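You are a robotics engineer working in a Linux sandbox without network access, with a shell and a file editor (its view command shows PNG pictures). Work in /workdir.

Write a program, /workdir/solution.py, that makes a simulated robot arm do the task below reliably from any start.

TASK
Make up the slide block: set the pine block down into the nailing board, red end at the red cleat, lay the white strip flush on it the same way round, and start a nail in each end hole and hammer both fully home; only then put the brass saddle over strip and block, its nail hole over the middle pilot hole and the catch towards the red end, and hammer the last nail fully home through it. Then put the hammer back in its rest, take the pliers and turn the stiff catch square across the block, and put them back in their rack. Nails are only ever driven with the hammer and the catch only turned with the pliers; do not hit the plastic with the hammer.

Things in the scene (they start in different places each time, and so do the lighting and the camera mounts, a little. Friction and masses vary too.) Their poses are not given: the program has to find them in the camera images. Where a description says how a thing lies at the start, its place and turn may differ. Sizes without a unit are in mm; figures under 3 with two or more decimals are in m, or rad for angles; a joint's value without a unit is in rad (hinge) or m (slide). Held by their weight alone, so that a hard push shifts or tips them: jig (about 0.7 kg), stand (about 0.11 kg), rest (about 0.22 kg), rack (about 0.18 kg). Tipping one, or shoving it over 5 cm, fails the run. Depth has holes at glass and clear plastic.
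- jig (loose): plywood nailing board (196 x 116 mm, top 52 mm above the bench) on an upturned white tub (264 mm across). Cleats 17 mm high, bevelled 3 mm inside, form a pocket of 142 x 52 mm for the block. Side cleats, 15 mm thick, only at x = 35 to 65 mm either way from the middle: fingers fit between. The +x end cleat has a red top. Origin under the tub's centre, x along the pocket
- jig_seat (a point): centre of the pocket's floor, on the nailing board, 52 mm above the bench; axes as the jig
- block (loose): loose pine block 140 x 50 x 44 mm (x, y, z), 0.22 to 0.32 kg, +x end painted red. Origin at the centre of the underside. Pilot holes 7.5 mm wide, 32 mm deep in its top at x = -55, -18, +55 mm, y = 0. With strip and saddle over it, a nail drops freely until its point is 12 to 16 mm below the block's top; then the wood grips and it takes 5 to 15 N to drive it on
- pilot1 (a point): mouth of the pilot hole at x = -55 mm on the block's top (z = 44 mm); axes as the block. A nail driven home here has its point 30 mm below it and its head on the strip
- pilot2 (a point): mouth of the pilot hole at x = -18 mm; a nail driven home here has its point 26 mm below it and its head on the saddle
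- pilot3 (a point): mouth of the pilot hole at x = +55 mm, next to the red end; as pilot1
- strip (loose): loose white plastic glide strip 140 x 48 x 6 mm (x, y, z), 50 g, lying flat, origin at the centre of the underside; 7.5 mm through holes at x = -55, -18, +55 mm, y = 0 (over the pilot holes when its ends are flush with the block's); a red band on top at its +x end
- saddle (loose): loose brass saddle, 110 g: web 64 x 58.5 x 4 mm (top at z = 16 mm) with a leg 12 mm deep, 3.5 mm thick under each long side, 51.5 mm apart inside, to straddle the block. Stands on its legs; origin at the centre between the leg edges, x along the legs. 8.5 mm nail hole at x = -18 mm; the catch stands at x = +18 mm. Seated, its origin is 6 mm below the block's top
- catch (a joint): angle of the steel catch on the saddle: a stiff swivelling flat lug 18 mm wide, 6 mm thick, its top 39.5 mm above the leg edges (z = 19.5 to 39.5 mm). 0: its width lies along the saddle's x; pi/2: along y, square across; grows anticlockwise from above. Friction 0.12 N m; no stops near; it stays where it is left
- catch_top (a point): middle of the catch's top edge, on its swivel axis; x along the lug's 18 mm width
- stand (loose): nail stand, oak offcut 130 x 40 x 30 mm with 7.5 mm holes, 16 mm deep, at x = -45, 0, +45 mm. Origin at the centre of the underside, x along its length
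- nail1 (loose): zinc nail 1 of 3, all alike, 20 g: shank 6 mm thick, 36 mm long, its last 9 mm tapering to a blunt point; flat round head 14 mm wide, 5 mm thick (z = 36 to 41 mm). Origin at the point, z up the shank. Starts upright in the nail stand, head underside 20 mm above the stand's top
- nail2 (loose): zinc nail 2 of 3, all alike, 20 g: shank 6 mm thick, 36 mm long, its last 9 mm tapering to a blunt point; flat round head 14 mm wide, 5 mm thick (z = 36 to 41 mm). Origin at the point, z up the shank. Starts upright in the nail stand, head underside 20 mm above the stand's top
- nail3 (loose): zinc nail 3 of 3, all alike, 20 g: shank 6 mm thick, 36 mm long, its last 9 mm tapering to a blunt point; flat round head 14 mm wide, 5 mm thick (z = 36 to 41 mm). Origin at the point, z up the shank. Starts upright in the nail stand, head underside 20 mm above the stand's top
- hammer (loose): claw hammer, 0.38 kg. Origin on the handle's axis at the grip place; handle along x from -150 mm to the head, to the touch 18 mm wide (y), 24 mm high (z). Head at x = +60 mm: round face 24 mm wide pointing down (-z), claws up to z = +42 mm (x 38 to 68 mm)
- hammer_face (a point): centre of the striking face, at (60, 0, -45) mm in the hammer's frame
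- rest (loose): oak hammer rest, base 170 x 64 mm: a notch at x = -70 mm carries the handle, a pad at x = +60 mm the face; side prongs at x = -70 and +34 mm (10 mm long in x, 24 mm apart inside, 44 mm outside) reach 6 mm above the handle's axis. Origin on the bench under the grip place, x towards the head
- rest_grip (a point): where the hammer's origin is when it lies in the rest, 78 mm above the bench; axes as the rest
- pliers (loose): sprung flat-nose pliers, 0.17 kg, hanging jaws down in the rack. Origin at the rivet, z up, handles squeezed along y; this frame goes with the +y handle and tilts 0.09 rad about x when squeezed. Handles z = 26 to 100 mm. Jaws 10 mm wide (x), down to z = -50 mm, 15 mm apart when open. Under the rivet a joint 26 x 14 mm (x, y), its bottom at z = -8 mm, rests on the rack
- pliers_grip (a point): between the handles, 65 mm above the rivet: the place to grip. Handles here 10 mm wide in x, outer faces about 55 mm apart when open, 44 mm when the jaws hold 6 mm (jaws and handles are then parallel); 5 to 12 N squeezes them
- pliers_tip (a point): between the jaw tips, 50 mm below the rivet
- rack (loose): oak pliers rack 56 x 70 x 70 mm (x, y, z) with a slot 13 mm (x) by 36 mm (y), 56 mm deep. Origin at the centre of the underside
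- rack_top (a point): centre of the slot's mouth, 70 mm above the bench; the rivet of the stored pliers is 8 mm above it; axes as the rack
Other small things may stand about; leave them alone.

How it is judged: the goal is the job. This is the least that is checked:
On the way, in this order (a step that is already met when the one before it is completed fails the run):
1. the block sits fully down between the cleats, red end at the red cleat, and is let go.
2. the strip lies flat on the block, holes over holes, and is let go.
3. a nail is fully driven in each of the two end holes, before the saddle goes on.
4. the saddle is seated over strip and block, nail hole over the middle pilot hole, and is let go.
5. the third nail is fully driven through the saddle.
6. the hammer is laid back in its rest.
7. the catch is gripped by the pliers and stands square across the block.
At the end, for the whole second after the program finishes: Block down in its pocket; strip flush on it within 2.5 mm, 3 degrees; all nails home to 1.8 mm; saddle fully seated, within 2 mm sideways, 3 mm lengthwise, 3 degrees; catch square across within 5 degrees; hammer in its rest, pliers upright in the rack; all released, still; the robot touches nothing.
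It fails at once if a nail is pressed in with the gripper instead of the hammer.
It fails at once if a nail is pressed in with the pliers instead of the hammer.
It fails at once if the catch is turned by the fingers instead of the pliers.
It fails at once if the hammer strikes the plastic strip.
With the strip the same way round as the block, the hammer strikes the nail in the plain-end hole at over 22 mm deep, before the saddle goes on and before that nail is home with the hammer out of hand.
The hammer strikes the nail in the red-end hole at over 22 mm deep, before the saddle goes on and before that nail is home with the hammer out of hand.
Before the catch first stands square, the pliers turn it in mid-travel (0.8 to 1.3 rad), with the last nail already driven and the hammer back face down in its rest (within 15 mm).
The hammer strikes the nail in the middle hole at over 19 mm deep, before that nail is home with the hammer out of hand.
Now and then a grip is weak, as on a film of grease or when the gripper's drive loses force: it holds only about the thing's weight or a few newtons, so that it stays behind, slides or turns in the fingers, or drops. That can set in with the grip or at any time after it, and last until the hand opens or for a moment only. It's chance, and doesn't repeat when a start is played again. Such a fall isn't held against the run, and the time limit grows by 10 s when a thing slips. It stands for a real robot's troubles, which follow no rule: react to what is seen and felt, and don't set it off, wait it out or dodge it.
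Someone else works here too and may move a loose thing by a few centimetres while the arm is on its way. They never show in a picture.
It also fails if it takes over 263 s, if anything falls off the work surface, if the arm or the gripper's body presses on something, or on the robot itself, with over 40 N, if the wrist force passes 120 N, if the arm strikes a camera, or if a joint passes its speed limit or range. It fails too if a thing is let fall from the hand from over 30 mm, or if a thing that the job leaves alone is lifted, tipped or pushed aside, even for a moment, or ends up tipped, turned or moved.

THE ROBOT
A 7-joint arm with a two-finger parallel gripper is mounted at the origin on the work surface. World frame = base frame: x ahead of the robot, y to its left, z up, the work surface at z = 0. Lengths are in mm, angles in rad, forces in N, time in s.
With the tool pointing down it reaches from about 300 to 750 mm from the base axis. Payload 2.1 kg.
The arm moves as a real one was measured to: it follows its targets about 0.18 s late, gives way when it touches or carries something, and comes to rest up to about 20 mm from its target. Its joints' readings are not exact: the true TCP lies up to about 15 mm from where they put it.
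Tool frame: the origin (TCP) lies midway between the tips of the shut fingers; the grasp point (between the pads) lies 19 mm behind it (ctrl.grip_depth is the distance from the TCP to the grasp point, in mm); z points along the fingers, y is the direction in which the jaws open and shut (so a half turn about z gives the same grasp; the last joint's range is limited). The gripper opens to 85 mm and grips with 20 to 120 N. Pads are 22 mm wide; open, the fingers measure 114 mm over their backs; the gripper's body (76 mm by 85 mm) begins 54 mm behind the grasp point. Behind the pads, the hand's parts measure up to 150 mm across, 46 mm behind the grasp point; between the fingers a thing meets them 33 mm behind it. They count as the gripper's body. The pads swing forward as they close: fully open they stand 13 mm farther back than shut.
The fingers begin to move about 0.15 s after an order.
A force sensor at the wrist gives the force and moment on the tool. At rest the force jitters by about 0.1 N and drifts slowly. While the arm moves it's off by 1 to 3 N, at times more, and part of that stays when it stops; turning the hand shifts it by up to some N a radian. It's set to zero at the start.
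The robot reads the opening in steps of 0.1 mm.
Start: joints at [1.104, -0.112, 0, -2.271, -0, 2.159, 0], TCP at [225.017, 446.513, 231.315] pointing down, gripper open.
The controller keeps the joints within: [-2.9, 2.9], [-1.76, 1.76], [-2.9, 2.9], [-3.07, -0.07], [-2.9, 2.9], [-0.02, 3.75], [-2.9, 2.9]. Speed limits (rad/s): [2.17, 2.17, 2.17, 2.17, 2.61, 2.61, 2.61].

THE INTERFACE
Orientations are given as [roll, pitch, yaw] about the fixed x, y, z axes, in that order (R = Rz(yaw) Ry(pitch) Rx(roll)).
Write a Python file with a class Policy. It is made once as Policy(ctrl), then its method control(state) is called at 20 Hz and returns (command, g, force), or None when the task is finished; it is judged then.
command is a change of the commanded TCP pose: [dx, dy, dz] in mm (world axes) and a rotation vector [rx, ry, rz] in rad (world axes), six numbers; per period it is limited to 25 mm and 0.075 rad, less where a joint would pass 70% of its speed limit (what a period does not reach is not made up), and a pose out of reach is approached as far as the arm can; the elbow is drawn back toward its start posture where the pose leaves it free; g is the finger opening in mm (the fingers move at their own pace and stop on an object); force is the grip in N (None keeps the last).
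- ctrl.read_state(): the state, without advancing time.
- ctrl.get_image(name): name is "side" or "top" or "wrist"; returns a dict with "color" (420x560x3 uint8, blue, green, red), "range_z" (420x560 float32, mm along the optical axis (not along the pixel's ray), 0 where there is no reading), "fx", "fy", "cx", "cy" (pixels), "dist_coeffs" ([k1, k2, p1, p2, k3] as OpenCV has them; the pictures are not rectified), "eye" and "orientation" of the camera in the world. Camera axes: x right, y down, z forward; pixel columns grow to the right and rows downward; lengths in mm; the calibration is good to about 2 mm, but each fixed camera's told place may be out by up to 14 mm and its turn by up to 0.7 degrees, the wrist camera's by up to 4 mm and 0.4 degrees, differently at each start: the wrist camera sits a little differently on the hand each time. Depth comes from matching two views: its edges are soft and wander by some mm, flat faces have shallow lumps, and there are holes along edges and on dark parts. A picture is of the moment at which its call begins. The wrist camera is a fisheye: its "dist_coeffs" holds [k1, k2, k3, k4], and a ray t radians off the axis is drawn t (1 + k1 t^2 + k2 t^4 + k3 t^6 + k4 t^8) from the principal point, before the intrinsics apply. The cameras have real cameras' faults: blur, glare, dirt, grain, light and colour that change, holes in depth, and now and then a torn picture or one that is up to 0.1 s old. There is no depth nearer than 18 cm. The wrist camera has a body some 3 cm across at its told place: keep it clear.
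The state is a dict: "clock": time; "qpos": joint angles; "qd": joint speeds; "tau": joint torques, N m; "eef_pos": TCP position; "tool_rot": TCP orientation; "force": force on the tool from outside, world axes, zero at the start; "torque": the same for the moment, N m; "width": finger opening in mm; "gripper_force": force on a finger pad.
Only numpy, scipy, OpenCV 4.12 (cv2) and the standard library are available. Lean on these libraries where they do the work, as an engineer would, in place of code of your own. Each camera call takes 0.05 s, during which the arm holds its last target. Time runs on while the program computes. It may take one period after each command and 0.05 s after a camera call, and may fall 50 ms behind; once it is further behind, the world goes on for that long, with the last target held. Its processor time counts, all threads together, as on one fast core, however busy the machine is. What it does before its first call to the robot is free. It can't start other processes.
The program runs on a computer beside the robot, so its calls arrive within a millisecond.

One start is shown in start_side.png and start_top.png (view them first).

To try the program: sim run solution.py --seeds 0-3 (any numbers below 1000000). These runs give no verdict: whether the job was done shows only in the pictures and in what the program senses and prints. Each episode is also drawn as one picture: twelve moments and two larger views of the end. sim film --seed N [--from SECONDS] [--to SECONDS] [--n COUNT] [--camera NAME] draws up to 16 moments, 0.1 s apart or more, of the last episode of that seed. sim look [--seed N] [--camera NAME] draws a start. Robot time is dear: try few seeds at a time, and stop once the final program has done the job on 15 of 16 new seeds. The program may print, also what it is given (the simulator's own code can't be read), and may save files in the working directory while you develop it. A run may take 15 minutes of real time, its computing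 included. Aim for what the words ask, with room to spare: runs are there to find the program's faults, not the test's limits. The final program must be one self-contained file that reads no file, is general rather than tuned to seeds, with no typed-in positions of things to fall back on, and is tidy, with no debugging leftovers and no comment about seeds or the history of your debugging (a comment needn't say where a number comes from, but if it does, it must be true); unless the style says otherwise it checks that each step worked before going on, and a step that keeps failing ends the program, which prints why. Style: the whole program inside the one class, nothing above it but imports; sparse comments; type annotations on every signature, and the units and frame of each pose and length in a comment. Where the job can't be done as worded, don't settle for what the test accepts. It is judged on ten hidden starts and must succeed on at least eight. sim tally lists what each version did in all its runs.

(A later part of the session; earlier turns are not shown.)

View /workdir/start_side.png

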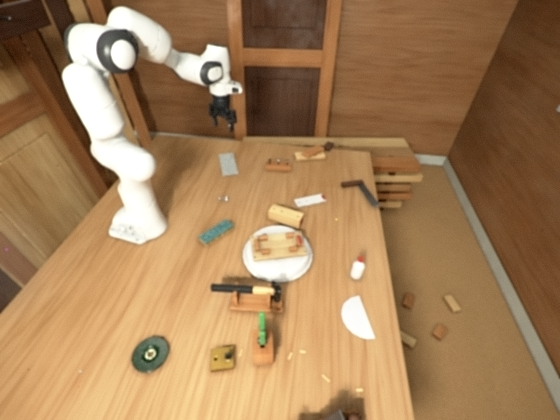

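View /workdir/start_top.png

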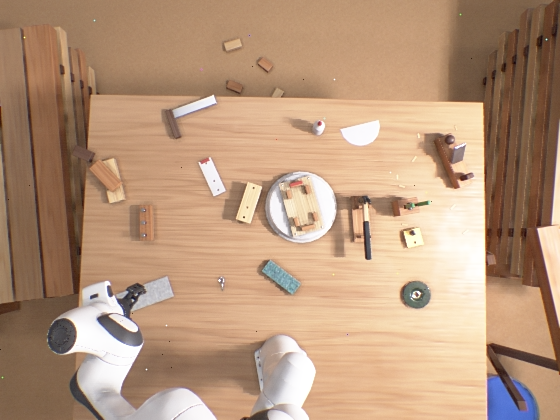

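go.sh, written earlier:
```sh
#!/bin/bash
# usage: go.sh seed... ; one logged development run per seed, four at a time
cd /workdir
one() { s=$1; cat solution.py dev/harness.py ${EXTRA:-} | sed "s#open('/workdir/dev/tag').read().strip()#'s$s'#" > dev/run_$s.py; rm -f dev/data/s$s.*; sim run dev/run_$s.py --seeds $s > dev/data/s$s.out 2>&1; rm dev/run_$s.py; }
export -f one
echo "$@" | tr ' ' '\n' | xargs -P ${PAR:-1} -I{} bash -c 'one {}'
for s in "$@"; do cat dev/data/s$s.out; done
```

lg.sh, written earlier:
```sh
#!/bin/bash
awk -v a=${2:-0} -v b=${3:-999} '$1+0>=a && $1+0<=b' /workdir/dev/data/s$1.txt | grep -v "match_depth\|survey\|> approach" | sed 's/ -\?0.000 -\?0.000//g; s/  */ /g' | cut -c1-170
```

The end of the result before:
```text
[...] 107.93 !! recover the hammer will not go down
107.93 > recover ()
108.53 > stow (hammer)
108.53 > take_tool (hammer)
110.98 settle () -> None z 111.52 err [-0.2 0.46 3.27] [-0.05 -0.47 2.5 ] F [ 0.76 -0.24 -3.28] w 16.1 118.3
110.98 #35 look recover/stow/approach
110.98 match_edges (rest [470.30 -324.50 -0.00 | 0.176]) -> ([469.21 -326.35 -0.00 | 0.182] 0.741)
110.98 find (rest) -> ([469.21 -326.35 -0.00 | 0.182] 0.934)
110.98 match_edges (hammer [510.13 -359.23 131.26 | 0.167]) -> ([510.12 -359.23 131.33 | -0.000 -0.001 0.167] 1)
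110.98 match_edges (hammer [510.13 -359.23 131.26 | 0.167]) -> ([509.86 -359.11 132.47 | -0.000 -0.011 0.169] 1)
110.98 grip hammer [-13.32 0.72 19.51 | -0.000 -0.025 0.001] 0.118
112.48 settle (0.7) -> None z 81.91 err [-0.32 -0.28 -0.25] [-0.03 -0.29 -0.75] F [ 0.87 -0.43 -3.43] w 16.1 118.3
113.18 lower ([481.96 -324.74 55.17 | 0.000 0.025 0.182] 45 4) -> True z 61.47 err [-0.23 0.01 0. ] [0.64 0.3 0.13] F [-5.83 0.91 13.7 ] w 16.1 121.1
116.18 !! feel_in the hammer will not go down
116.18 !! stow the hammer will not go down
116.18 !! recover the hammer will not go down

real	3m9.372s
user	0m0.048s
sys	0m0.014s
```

```bash
cd /workdir && sed -n 1,420p solution.py
```

```bash
cd /workdir && sed -n 420,800p solution.py
```

```bash
cd /workdir && sed -n 800,1250p solution.py
```

```bash
cd /workdir && cat dev/go.sh dev/harness.py dev/lg.sh dev/sh.py dev/lib.py dev/tr.py; ls dev dev/data pics; sim tally
```

```text
from collections import deque
from collections.abc import Callable, Generator, Sequence
from types import SimpleNamespace
from typing import Any

import cv2
import numpy as np
from numpy import ndarray
from scipy.ndimage import gaussian_filter1d
from scipy.optimize import least_squares
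from scipy.spatial import KDTree
from scipy.spatial.transform import Rotation


class Policy:
    # Lengths are in mm, angles in rad, forces in N, times in s, unless a comment says otherwise.
    # A pose is a 4x4 matrix. "World" is the base frame after calibration. The "hand" frame is the
    # tool frame turned half round its x axis, so that its z points up when the fingers point down.
    DT = 0.05
    # Modified Denavit-Hartenberg rows of the arm: a (mm), d (mm), alpha (quarter turns).
    LINKS = ((0, 333, 0), (0, 0, -1), (0, 316, 1), (82.5, 0, 1), (-82.5, 384, -1), (0, 0, 1), (88, 0, 1))
    HAND = np.array([[1, 0, 0, 0], [0, -1, 0, 0], [0, 0, -1, 280.4], [0, 0, 0, 1]])  # mm, in the last link's frame
    FRICTION = np.array([0.5, 1.0, 0.5, 0.91, 0.74, 0.51, 0.45])  # N m per joint
    # Camera stations of the survey: x, y, z (mm, world) and the hand's yaw.
    STATIONS = ((520, 290, 370, -0.5), (570, 0, 380, 0.6), (540, -320, 410, -0.3))
    # Grips: x and z of the pad tips in the thing's frame, width there, opening before (all mm), force (N),
    # and the straight lift that frees the thing (mm).
    GRIPS = {"block": (0, 16, 50, 74, 80, 25), "strip": (0, 1.2, 48, 66, 40, 15), "nail": (0, 30, 14, 32, 25, 26),
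             "saddle": (0, 2, 58.5, 74, 60, 20), "hammer": (14, -17, 18, 44, 120, 28),
             "pliers": (0, 56, 55, 76, 40, 56)}
    PLIERS_AJAR = 52.0  # mm of opening that hold the pliers with their jaws still apart
    HOLDERS = {"hammer": "rest", "pliers": "rack"}
    HOLES = (-55, 55, -18)  # mm along the block's x, in the order of nailing

    def __init__(self, ctrl: Any) -> None:
        cv2.setNumThreads(1)
        self.ctrl = ctrl
        self.models = self.build_models()
        self.calib = np.zeros(14)  # joint offsets (rad), camera mount error (mm, rad, camera frame), depth scale error
        self.lens = None
        self.places: dict[str, ndarray] = {}  # last known pose of each thing (mm, world)
        self.clutter = np.zeros((0, 3))  # points of other things (mm, world)
        self.astray: set[str] = set()  # things that may have fallen or tilted
        self.held: str | None = None
        self.hold_width, self.least_force = 0.0, 0.0  # opening (mm) and pad force (N) that a sound grip keeps
        self.pad_forces: deque = deque(maxlen=3)
        self.grip = np.eye(4)  # pose of the held thing (mm, hand frame)
        self.opening, self.squeeze = 85.0, 40.0
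        self.forces: deque = deque(maxlen=5)
        self.trail: deque = deque(maxlen=3)  # latest hand poses (mm, world)
        self.sense(ctrl.read_state())
        self.command = self.reading  # commanded hand pose (mm, uncalibrated base frame)
        self.jump(self.hand)
        self.trim, self.elbow, self.load, self.touching = np.zeros(7), np.zeros(7), 0.0, False
        self.job = self.run()

    def control(self, state: dict) -> tuple[ndarray, float, float] | None:
        self.sense(state)
        try:
            next(self.job)
        except StopIteration:
            return None
        except RuntimeError as why:
            print(f"Stopped: {why}")
            return None
        if (now := self.ctrl.read_state())["clock"] > self.state["clock"] + 0.01:
            self.sense(now)
        return self.servo(), self.opening, self.squeeze

    # ---------------------------------------------------------------- geometry

    @staticmethod
    def pose(x: float = 0, y: float = 0, z: float = 0, yaw: float = 0) -> ndarray:
        c, s = np.cos(yaw), np.sin(yaw)
        return np.array([[c, -s, 0, x], [s, c, 0, y], [0, 0, 1, z], [0, 0, 0, 1.0]])

    @staticmethod
    def twist(v: Sequence[float]) -> ndarray:
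        # Pose from a shift (mm) and a rotation vector (rad).
        T = np.eye(4)
        T[:3, :3], T[:3, 3] = cv2.Rodrigues(np.array(v[3:6], float))[0], v[:3]
        return T

    @staticmethod
    def gap(A: ndarray, B: ndarray) -> ndarray:
        # Shift (mm) and rotation vector (rad) from pose B to pose A, in the axes both are given in.
        return np.r_[A[:3, 3] - B[:3, 3], Rotation.from_matrix(A[:3, :3] @ B[:3, :3].T).as_rotvec()]

    def nudge(self, T: ndarray, step: ndarray) -> ndarray:
        # The inverse of gap: pose T moved by a shift (mm) and a rotation vector (rad).
        moved = self.twist(step) @ T
        moved[:3, 3] = T[:3, 3] + step[:3]
        return moved

    @staticmethod
    def apply(T: ndarray, points: Any) -> ndarray:
        return np.asarray(points, float) @ T[:3, :3].T + T[:3, 3]

    @staticmethod
    def yaw(T: ndarray) -> float:
        return float(np.arctan2(T[1, 0], T[0, 0]))

    @staticmethod
    def wrap(angle: float, period: float = 2 * np.pi) -> float:
        return (angle + period / 2) % period - period / 2

    def apart(self, A: ndarray, B: ndarray) -> float:
        # Largest level distance (mm) between two poses over 55 mm either way along x.
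        ends = ((-55, 0, 0), (55, 0, 0))
        return float(np.hypot(*(self.apply(A, ends) - self.apply(B, ends))[:, :2].T).max())

    def frames(self, q: ndarray) -> ndarray:
        # Poses of the seven links and the hand (mm, base frame).
        T, chain = np.eye(4), []
        for (a, d, k), c, s in zip(self.LINKS, np.cos(q), np.sin(q)):
            m = 1 - abs(k)
            T = T @ np.array([[c, -s, 0, a], [s * m, c * m, -k, -d * k], [s * k, c * k, m, d * m], [0, 0, 0, 1]])
            chain.append(T)
        return np.array(chain + [T @ self.HAND])

    def camera(self, q: ndarray, calib: ndarray) -> ndarray:
        # Pose of the wrist camera (mm, world).
        return self.frames(q + calib[:7])[-1] @ self.mount @ self.twist(calib[7:13])

    @staticmethod
    def pad_retreat(width: float) -> float:
        # How far the pad tips stand behind the TCP (mm) at this opening (mm).
        return 57.15 * (0.9948 - np.sqrt(1 - (width / 114.3 - 0.102) ** 2))

    # ---------------------------------------------------------------- models

    def build_models(self) -> dict[str, SimpleNamespace]:
        # Boxes are x0, x1, y0, y1, z0, z1; discs are x, radius (negative: hole), z, wall height.
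        # Marks are points that look darker than their mirror images. All in mm, in the thing's frame.
        cleats = [(x - 15, x + 15, y - 7, y + 7, 52, 69) for x in (-50, 50) for y in (-34, 34)]
        cleats += [(x - 7, x + 7, -23, 23, 52, 69) for x in (-79, 79)]
        prongs = [(x - 5, x + 5, y - 5, y + 5, 14, 84) for x in (-70, 34) for y in (-17, 17)]
        boss = [(18 + 6 * np.cos(a), 6 * np.sin(a), 19) for a in np.arange(8) * np.pi / 4]
        return {
            "jig": self.model([(-98, 98, -58, 58, 40, 52)] + cleats, marks=[(80, y, 69) for y in (-12, 0, 12)]),
            "block": self.model([(-70, 70, -25, 25, 0, 44)], [(x, -3.75, 44, 0) for x in self.HOLES], [(-18, 0, 44)]),
            "strip": self.model([(-70, 70, -24, 24, 0, 6)], [(x, -3.75, 6, 6) for x in self.HOLES],
                                [(64, y, 6) for y in (-10, 0, 10)]),
            "saddle": self.model([(-32, 32, -29.25, 29.25, 12, 16)], [(-18, -4.25, 16, 4)], boss,
                                 [(9, 27, -8, 8, 16, 39.5)]),
            "stand": self.model([(-65, 65, -20, 20, 0, 30)]),
            "nail": self.model([], [(0, 7, 41, 5)], extras=[(-6, 6, -6, 6, 36, 40)]),
            "hammer": self.model([(-150, -16, -10, 10, 0, 6)],
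                                 extras=[(-16, 48, -8, 8, -11, 11), (40, 72, -12, 12, -45, 42)]),
            "rest": self.model([(-90, 80, -32, 32, 0, 14)] + prongs, extras=[(42, 78, -18, 18, 14, 33)]),
            "stowed": self.model([(-90, 80, -32, 32, 0, 14), (-150, 38, -9, 9, 84, 89)] + prongs),
            "rack": self.model([(-28, 28, -35, 35, 0, 70)]),
            "pliers": self.model([(-5, 5, y - 4, y + 4, 26, 100) for y in (-27, 27)],
                                 extras=[(-13, 13, -20, 20, -8, 26), (-5, 5, -13, 13, -50, -8)]),
        }

    def model(self, boxes: Sequence, discs: Sequence = (), marks: Sequence = (),
              extras: Sequence = ()) -> SimpleNamespace:
        # Top outlines cut into pieces of five points, with outward normals. Extras only hide other things.
        pieces = []
        for x0, x1, y0, y1, z0, z1 in boxes:
            corners = np.array([(x0, y0, z1), (x1, y0, z1), (x1, y1, z1), (x0, y1, z1)], float)
            for a, b in zip(corners, np.roll(corners, -1, 0)):
                length = np.linalg.norm(b - a)
                along = (b - a) / length
                for s in np.linspace(2, length - 2, 5 * max(1, round(length / 12))).reshape(-1, 5):
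                    pieces.append((a + np.outer(s, along), [np.cross(along, (0, 0, 1))] * 5, z1 - z0, False))
        for x, radius, z, wall in discs:
            for angles in np.linspace(0, 2 * np.pi, 40, endpoint=False).reshape(-1, 5):
                out = np.c_[np.cos(angles), np.sin(angles), np.zeros(5)]
                pieces.append(((x, 0, z) + abs(radius) * out, np.sign(radius) * out, wall, radius < 0))
        lines, normals, walls, holes = map(np.array, zip(*pieces))
        solids = np.array([*boxes, *extras], float).reshape(-1, 3, 2)
        peaks = np.r_[lines[:, 2], np.c_[solids[:, :2].mean(2), solids[:, 2, 1]]]
        return SimpleNamespace(lines=lines, normals=normals, walls=walls, holes=holes, solids=solids, peaks=peaks,
                               marks=np.array(marks, float))

    def shape(self, name: str) -> SimpleNamespace:
        return self.models[name.rstrip("123")]

    def finger_solids(self, width: float) -> ndarray:
        # Boxes round the fingers and their links (mm, hand frame).
        half, back = width / 2, self.pad_retreat(width)
        left = [(-12.5, 12.5, half - 1.5, half + 10, back - 1.5, back + 40),
                (-20, 20, half + 2, half + 24, back + 36, back + 62), (-20, 20, 0, half + 35, back + 62, 110)]
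        return np.array(left + [(a, b, -d, -c, e, f) for a, b, c, d, e, f in left]).reshape(-1, 3, 2)

    # ---------------------------------------------------------------- pictures

    def look(self) -> SimpleNamespace:
        state, image = self.ctrl.read_state(), self.ctrl.get_image("wrist")
        if self.lens is None:
            self.learn_lens(state, image)
        depth = cv2.medianBlur(image["range_z"], 3)
        depth[(depth <= 0) | ~self.usable] = np.nan
        view = SimpleNamespace(q=np.array(state["qpos"]), width=state["width"], depth=depth,
                               color=cv2.GaussianBlur(image["color"].astype("f4"), (0, 0), 0.6))
        return self.aim(view, self.camera(view.q, self.calib))

    def learn_lens(self, state: dict, image: dict) -> None:
        K = np.array([[image["fx"], 0, image["cx"]], [0, image["fy"], image["cy"]], [0, 0, 1]])
        self.lens = K, np.array(image["dist_coeffs"], float)
        rows, columns = image["range_z"].shape
        pixels = np.dstack(np.meshgrid(np.arange(columns), np.arange(rows))).astype(float)
        self.rays = np.dstack([cv2.fisheye.undistortPoints(pixels, *self.lens), np.ones((rows, columns))]).astype("f4")
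        self.usable = np.linalg.norm(pixels - K[:2, 2], axis=2) < 1.1 * K[0, 0]
        told = self.twist(np.r_[image["eye"], Rotation.from_euler("xyz", image["orientation"]).as_rotvec()])
        self.mount = np.linalg.inv(self.frames(state["qpos"])[-1]) @ told  # mm, hand frame

    def aim(self, view: SimpleNamespace, cam: ndarray) -> SimpleNamespace:
        # Gives a view its camera and hand poses, and each pixel its height (mm, world).
        view.cam, view.hand = cam, cam @ np.linalg.inv(self.mount @ self.twist(self.calib[7:13]))
        view.height = view.depth * (self.rays @ (cam[2, :3] * (1 + self.calib[13])).astype("f4")) + float(cam[2, 3])
        return view

    def cloud(self, view: SimpleNamespace, step: int) -> ndarray:
        # Depth points (mm, camera frame).
        points = (self.rays[::step, ::step] * view.depth[::step, ::step, None]).reshape(-1, 3).astype(float)
        return points[np.isfinite(points[:, 2])]

    def project(self, view: SimpleNamespace, points: ndarray) -> ndarray:
        # Pixels of points (mm, world).
        p = (points.reshape(1, -1, 3) - view.cam[:3, 3]) @ view.cam[:3, :3]
        pixels = cv2.fisheye.distortPoints(p[..., :2] / np.maximum(p[..., 2:], 1), *self.lens)
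        return pixels.reshape(*points.shape[:-1], 2)

    @staticmethod
    def sample(image: ndarray, pixels: ndarray) -> ndarray:
        at = pixels.reshape(len(pixels), -1, 2).astype("f4")
        values = cv2.remap(image, at, None, cv2.INTER_LINEAR, borderMode=cv2.BORDER_REPLICATE)
        return values.reshape(*pixels.shape[:-1], -1)

    def height_at(self, view: SimpleNamespace, T: ndarray, radius: float) -> float:
        # Median height (mm, world) seen within a radius (mm) of a pose; NaN without depth.
        ring = [(r * np.cos(a), r * np.sin(a), 0) for r in (0.5 * radius, radius) for a in np.arange(12) * np.pi / 6]
        heights = self.sample(view.height, np.rint(self.project(view, self.apply(T, ring))))
        heights = heights[np.isfinite(heights)]
        return float(np.median(heights)) if len(heights) > 5 else np.nan

    def hidden(self, view: SimpleNamespace, points: ndarray, frame: ndarray, solids: ndarray) -> ndarray:
        # Which points (mm, world) lie behind boxes (mm, in the given frame).
        back = np.linalg.inv(frame)
        eye = self.apply(back, view.cam[:3, 3])
        t = (solids - eye[:, None]) / (self.apply(back, points) - eye + 1e-9)[:, None, :, None]
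        enter, leave = t.min(3).max(2), t.max(3).min(2)
        return ((enter < leave) & (enter < 0.995) & (leave > 0)).any(1)

    def match_depth(self, view: SimpleNamespace, name: str, guess: ndarray, reach: float,
                    turn: float) -> tuple[ndarray, float]:
        # Level pose (mm, world) within reach (mm) and turn (rad) of the guess at which the model's top faces
        # end where the depth picture's do, and a score up to 1.
        model, cell = self.models[name], 2.0
        rim, out = model.lines[~model.holes, 2], model.normals[~model.holes, 2]
        probes, sign = np.r_[rim - 3 * out, rim + 3 * out], np.repeat([0.5, -0.5], len(rim)).astype("f4") / len(rim)
        least = 0.25 if reach < 250 else 0.7  # share of the outline that has to be in sight
        half = int((reach + np.hypot(*probes[:, :2].T).max()) / cell) + 8
        size, origin = 2 * half + 1, guess[:2, 3] - half * cell
        levels, level = np.unique(probes[:, 2], return_inverse=True)
        votes = []
        for z in levels + guess[2, 3]:
            grid = np.array([[cell, 0, origin[0]], [0, cell, origin[1]], [0, 0, z]])
            grid[:, 2] -= view.cam[:3, 3]
            u, v = cv2.fisheye.initUndistortRectifyMap(*self.lens, np.eye(3), np.linalg.inv(view.cam[:3, :3].T @ grid),
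                                                       (size, size), cv2.CV_32F)
            above = cv2.remap(view.height, u, v, cv2.INTER_NEAREST, borderValue=np.nan) - float(z)
            votes.append(cv2.GaussianBlur((abs(above) < 3).astype("f4") - (above <= -3), (0, 0), 0.8))
        votes = np.array(votes)
        steps = np.arange(-int(reach / 4), int(reach / 4) + 1) * 2 + half
        spots = np.dstack(np.meshgrid(steps, steps)).reshape(-1, 2)
        if reach > 100:
            spots = spots[cv2.dilate(votes.max(0), np.ones((9, 9), "u1"))[spots[:, 1], spots[:, 0]] > 0.5]
            if not len(spots):
                return guess, 0.0
        yaws = self.yaw(guess) + np.arange(-int(turn / 0.07), int(turn / 0.07) + 1) * 0.07
        for _ in range(2):
            scores = np.empty((len(yaws), len(spots)))
            for row, yaw in zip(scores, yaws):
                at = np.rint(self.apply(self.pose(yaw=yaw), probes) / cell).astype(int)
                row[:] = votes.take((spots @ (1, size))[:, None] + (level * size + at[:, 1]) * size + at[:, 0]) @ sign
            i, j = np.unravel_index(scores.argmax(), scores.shape)
            at = np.rint(self.apply(self.pose(yaw=yaws[i]), probes) / cell).astype(int) + spots[j] @ np.eye(2, 3, dtype=int)
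            evidence = abs(votes[level, at[:, 1], at[:, 0]]) @ abs(sign)
            weight = np.maximum(scores - 0.97 * scores[i, j], 0) + 1e-12
            spot, yaw = weight.sum(0) @ spots / weight.sum(), weight.sum(1) @ yaws / weight.sum()
            spots = spots[j] + np.dstack(np.meshgrid(range(-3, 4), range(-3, 4))).reshape(-1, 2)
            yaws = yaws[i] + np.linspace(-0.08, 0.08, 17)
        return self.pose(*(origin + spot * cell), guess[2, 3], yaw), float(scores.max() / max(evidence, least))

    def visible(self, view: SimpleNamespace, name: str, T: ndarray, in_hand: bool) -> ndarray:
        # Which outline pieces of a model at pose T (mm, world) the camera can see.
        model = self.models[name]
        covers = [(view.hand, self.finger_solids(view.width)), (T, model.solids + (0.5, -0.5))]
        if not in_hand:
            covers += [(P, self.shape(other).solids + (-0.5, 0.5))
                       for other, P in self.places.items()
                       if other.rstrip("123") != name and other != self.held and P[2, 3] > T[2, 3] + 1]
            if self.held:
                covers.append((view.hand @ self.grip, self.shape(self.held).solids + (-3, 3)))
        points = self.apply(T, model.lines[:, ::2]).reshape(-1, 3)
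        blocked = np.any([self.hidden(view, points, *cover) for cover in covers], axis=0)
        blocked |= (abs(self.project(view, points) - (280, 210)) > (240, 200)).any(1)
        return ~blocked.reshape(-1, 3).any(1)

    def match_edges(self, view: SimpleNamespace, name: str, guess: ndarray, spread: Sequence[float],
                    in_hand: bool = False) -> tuple[ndarray, float]:
        # Pose (mm, world) that lays the model's outline on the colour edges, and the share of it that fits.
        # spread is the guess's uncertainty (mm, rad, thing's frame). A seventh unknown takes up the bloom of
        # bright faces (pixels).
        model, T = self.models[name], guess
        seen = self.visible(view, name, T, in_hand)
        if seen.sum() < 4:
            return guess, 0.0
        lines, normals, holes, rows = model.lines[seen], model.normals[seen], model.holes[seen], np.arange(seen.sum())
        spread, total = np.r_[np.maximum(spread, 1e-6), 0.5], np.zeros(7)
        offsets, nudges = np.arange(-10, 10.1, 0.5), np.repeat([0.1, 1e-3], 3)
        for stage in range(3):
            at = self.project(view, self.apply(T, lines))
            along = self.project(view, self.apply(T, lines + 0.1 * np.cross((0, 0, 1), normals))) - at
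            across = along[..., ::-1] * (-1, 1) / np.linalg.norm(along, axis=2, keepdims=True)
            moved = [self.apply(T @ self.twist(d), lines[:, 2]) for d in np.diag(nudges)]
            moved.append(self.apply(T, lines[:, 2] - np.outer(model.walls[seen], (0, 0, 1))))
            shift = ((self.project(view, np.array(moved)) - at[:, 2]) * across[:, 2]).sum(2).T
            J, wall = shift[:, :6] / nudges, np.maximum(shift[:, 6], 1e-3)
            profile = self.sample(view.color, at[:, :, None] + across[:, :, None] * offsets[:, None]).mean(1)
            slope = 2 * gaussian_filter1d(profile, 1.6, axis=1, order=1, mode="nearest")
            strength = np.linalg.norm(slope, axis=2) * ~(holes[:, None] & (slope.sum(2) > 0))
            faint = 0.02 * np.linalg.norm(profile.mean((0, 1))) + 1
            expected = np.zeros(len(rows))
            if stage == 0:
                grid = np.zeros((11 ** 3, 6))
                loosest = np.argsort(-spread[:6] * np.linalg.norm(J, axis=0))[:3]
                grid[:, loosest] = np.stack(np.meshgrid(*[np.linspace(-2, 2, 11)] * 3), -1).reshape(-1, 3)
                index = np.clip(np.rint(2 * (grid * spread[:6]) @ J.T).astype(int) + 20, 0, 40)
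                gain = (strength / (strength + 2 * faint))[rows, index].mean(1) - 0.004 * (grid ** 2).sum(1)
                expected = J @ (grid[gain.argmax()] * spread[:6])
            peaks = strength[:, 1:-1] * (strength[:, 1:-1] >= np.maximum(strength[:, :-2], strength[:, 2:]))
            k = 1 + (peaks * np.exp(-0.5 * ((offsets[1:-1] - expected[:, None]) / 1.5) ** 2)).argmax(1)
            a, b, c = (strength[rows, k + i] for i in (-1, 0, 1))
            found = offsets[k] + 0.25 * np.clip((c - a) / np.maximum(2 * b - a - c, 1e-6), -1, 1)
            J = np.c_[J, -np.tanh(slope[rows, k].sum(1) / (3 * faint))]
            sigma = np.sqrt(0.25 ** 2 + (0.5 * faint / (b + 1e-3)) ** 2 + (0.5 * np.minimum(wall, 12 / wall)) ** 2)
            miss, total[6] = found - expected - J[:, 6] * total[6], 0
            for _ in range(4):
                weight = (abs(miss) < 3) / (sigma ** 2 + (0.8 * miss) ** 2)
                step = np.linalg.solve(J.T * weight @ J + np.diag(spread ** -2),
                                       J.T @ (weight * found) - total / spread ** 2)
                miss = found - J @ step
            total += step
            T = T @ self.twist(step)
        return T, float(((abs(miss) < 0.8 + np.minimum(sigma, 1)) & (b > 0.7 * faint)).mean())

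    def points_near(self, view: SimpleNamespace, T: ndarray, pixels: int) -> ndarray:
        # Depth points within some pixels of a pose (mm, in that pose's frame).
        u, v = np.rint(self.project(view, T[None, :3, 3])[0]).astype(int)
        window = np.s_[max(v - pixels, 0):max(v + pixels, 0), max(u - pixels, 0):max(u + pixels, 0)]
        points = (self.rays[window] * view.depth[window][..., None]).reshape(-1, 3) * (1 + self.calib[13])
        return self.apply(np.linalg.inv(T) @ view.cam, points[np.isfinite(points[:, 2])])

    def catch_angle(self, view: SimpleNamespace) -> float:
        # Angle of the catch on the saddle, between -pi/4 and 3 pi/4.
        points = self.points_near(view, self.places["saddle"] @ self.pose(18, 0, 29.5), 28)
        points = points[(abs(points[:, 2] - 4) < 9) & (np.hypot(*points[:, :2].T) < 13)]
        if len(points) < 25:
            raise RuntimeError("the catch is not to be seen")
        angles, costs = np.radians(np.arange(-45, 135)), []
        for angle in angles:
            outside = (abs(self.apply(self.pose(yaw=-angle), points)) - (9, 3, 10)).max(1)
            costs.append(np.log1p(outside ** 2).mean())
        return float(angles[np.argmin(costs)])

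    def contrast(self, view: SimpleNamespace, name: str, T: ndarray) -> float:
        # Positive if the thing lies this way round (mm, world), negative if the other way.
        mark, mirror = (self.sample(view.color, self.project(view, self.apply(P, self.models[name].marks)))[:, 1].mean()
                        for P in (T, T @ self.pose(yaw=np.pi)))
        return float((mirror - mark) / (mirror + mark + 1))

    def find(self, view: SimpleNamespace, name: str, guess: ndarray, reach: float,
             turn: float) -> tuple[ndarray, float]:
        T, score = self.match_depth(view, name, guess, reach, turn)
        if score < 0.5:
            return guess, 0.0
        if turn > 1 and (self.contrast(view, name, T) if len(self.models[name].marks) else T[0, 0]) < 0:
            T = T @ self.pose(yaw=np.pi)
        fine, fit = self.match_edges(view, name, T, (1.5, 1.5, 0, 0, 0, 0.02))
        return (fine, score) if fit > 0.4 else (T, 0.9 * score)

    # ---------------------------------------------------------------- calibration

    def bench_plane(self, view: SimpleNamespace) -> ndarray:
        # The bench's normal and the camera's height above it (mm, camera frame).
        points = self.cloud(view, 5)
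        above = self.apply(view.cam, points)[:, 2]
        for band in (30, 12, 5, 2.5, 1.5):
            on = points[abs(above) < band]
            if len(on) < 400:
                raise RuntimeError("the bench is not in sight")
            plane = np.linalg.lstsq(on, np.ones(len(on)), rcond=None)[0]
            above = (points @ plane - 1) / np.linalg.norm(plane)
        return np.r_[-plane, 1] / np.linalg.norm(plane)

    def level_look(self) -> SimpleNamespace:
        view = self.look()
        view.bench, cam = self.bench_plane(view), view.cam.copy()
        cam[:3, :3] = Rotation.align_vectors([0, 0, 1], cam[:3, :3] @ view.bench[:3])[0].as_matrix() @ cam[:3, :3]
        cam[2, 3] = view.bench[3]
        return self.aim(view, cam)

    def calibrate(self, views: list[SimpleNamespace]) -> None:
        # Fits joint offsets, camera mount and depth scale so that bench and things stay put between the views.
        names, sights = ("jig", "block", "strip", "saddle", "stand"), []
        for i, view in enumerate(views):
            for k, name in enumerate(names):
                if np.hypot(*(self.places[name] - view.cam)[:2, 3]) < 0.8 * view.cam[2, 3]:
                    T, score = self.find(view, name, self.places[name], 24, 0.1)
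                    if score > 0.8:
                        top = self.models[name].solids[0, 2, 1]
                        sights.append((i, k, top, np.linalg.inv(view.cam) @ T @ self.pose(z=top)))

        def errors(x: ndarray) -> ndarray:
            cams = [self.camera(view.q, x) for view in views]
```

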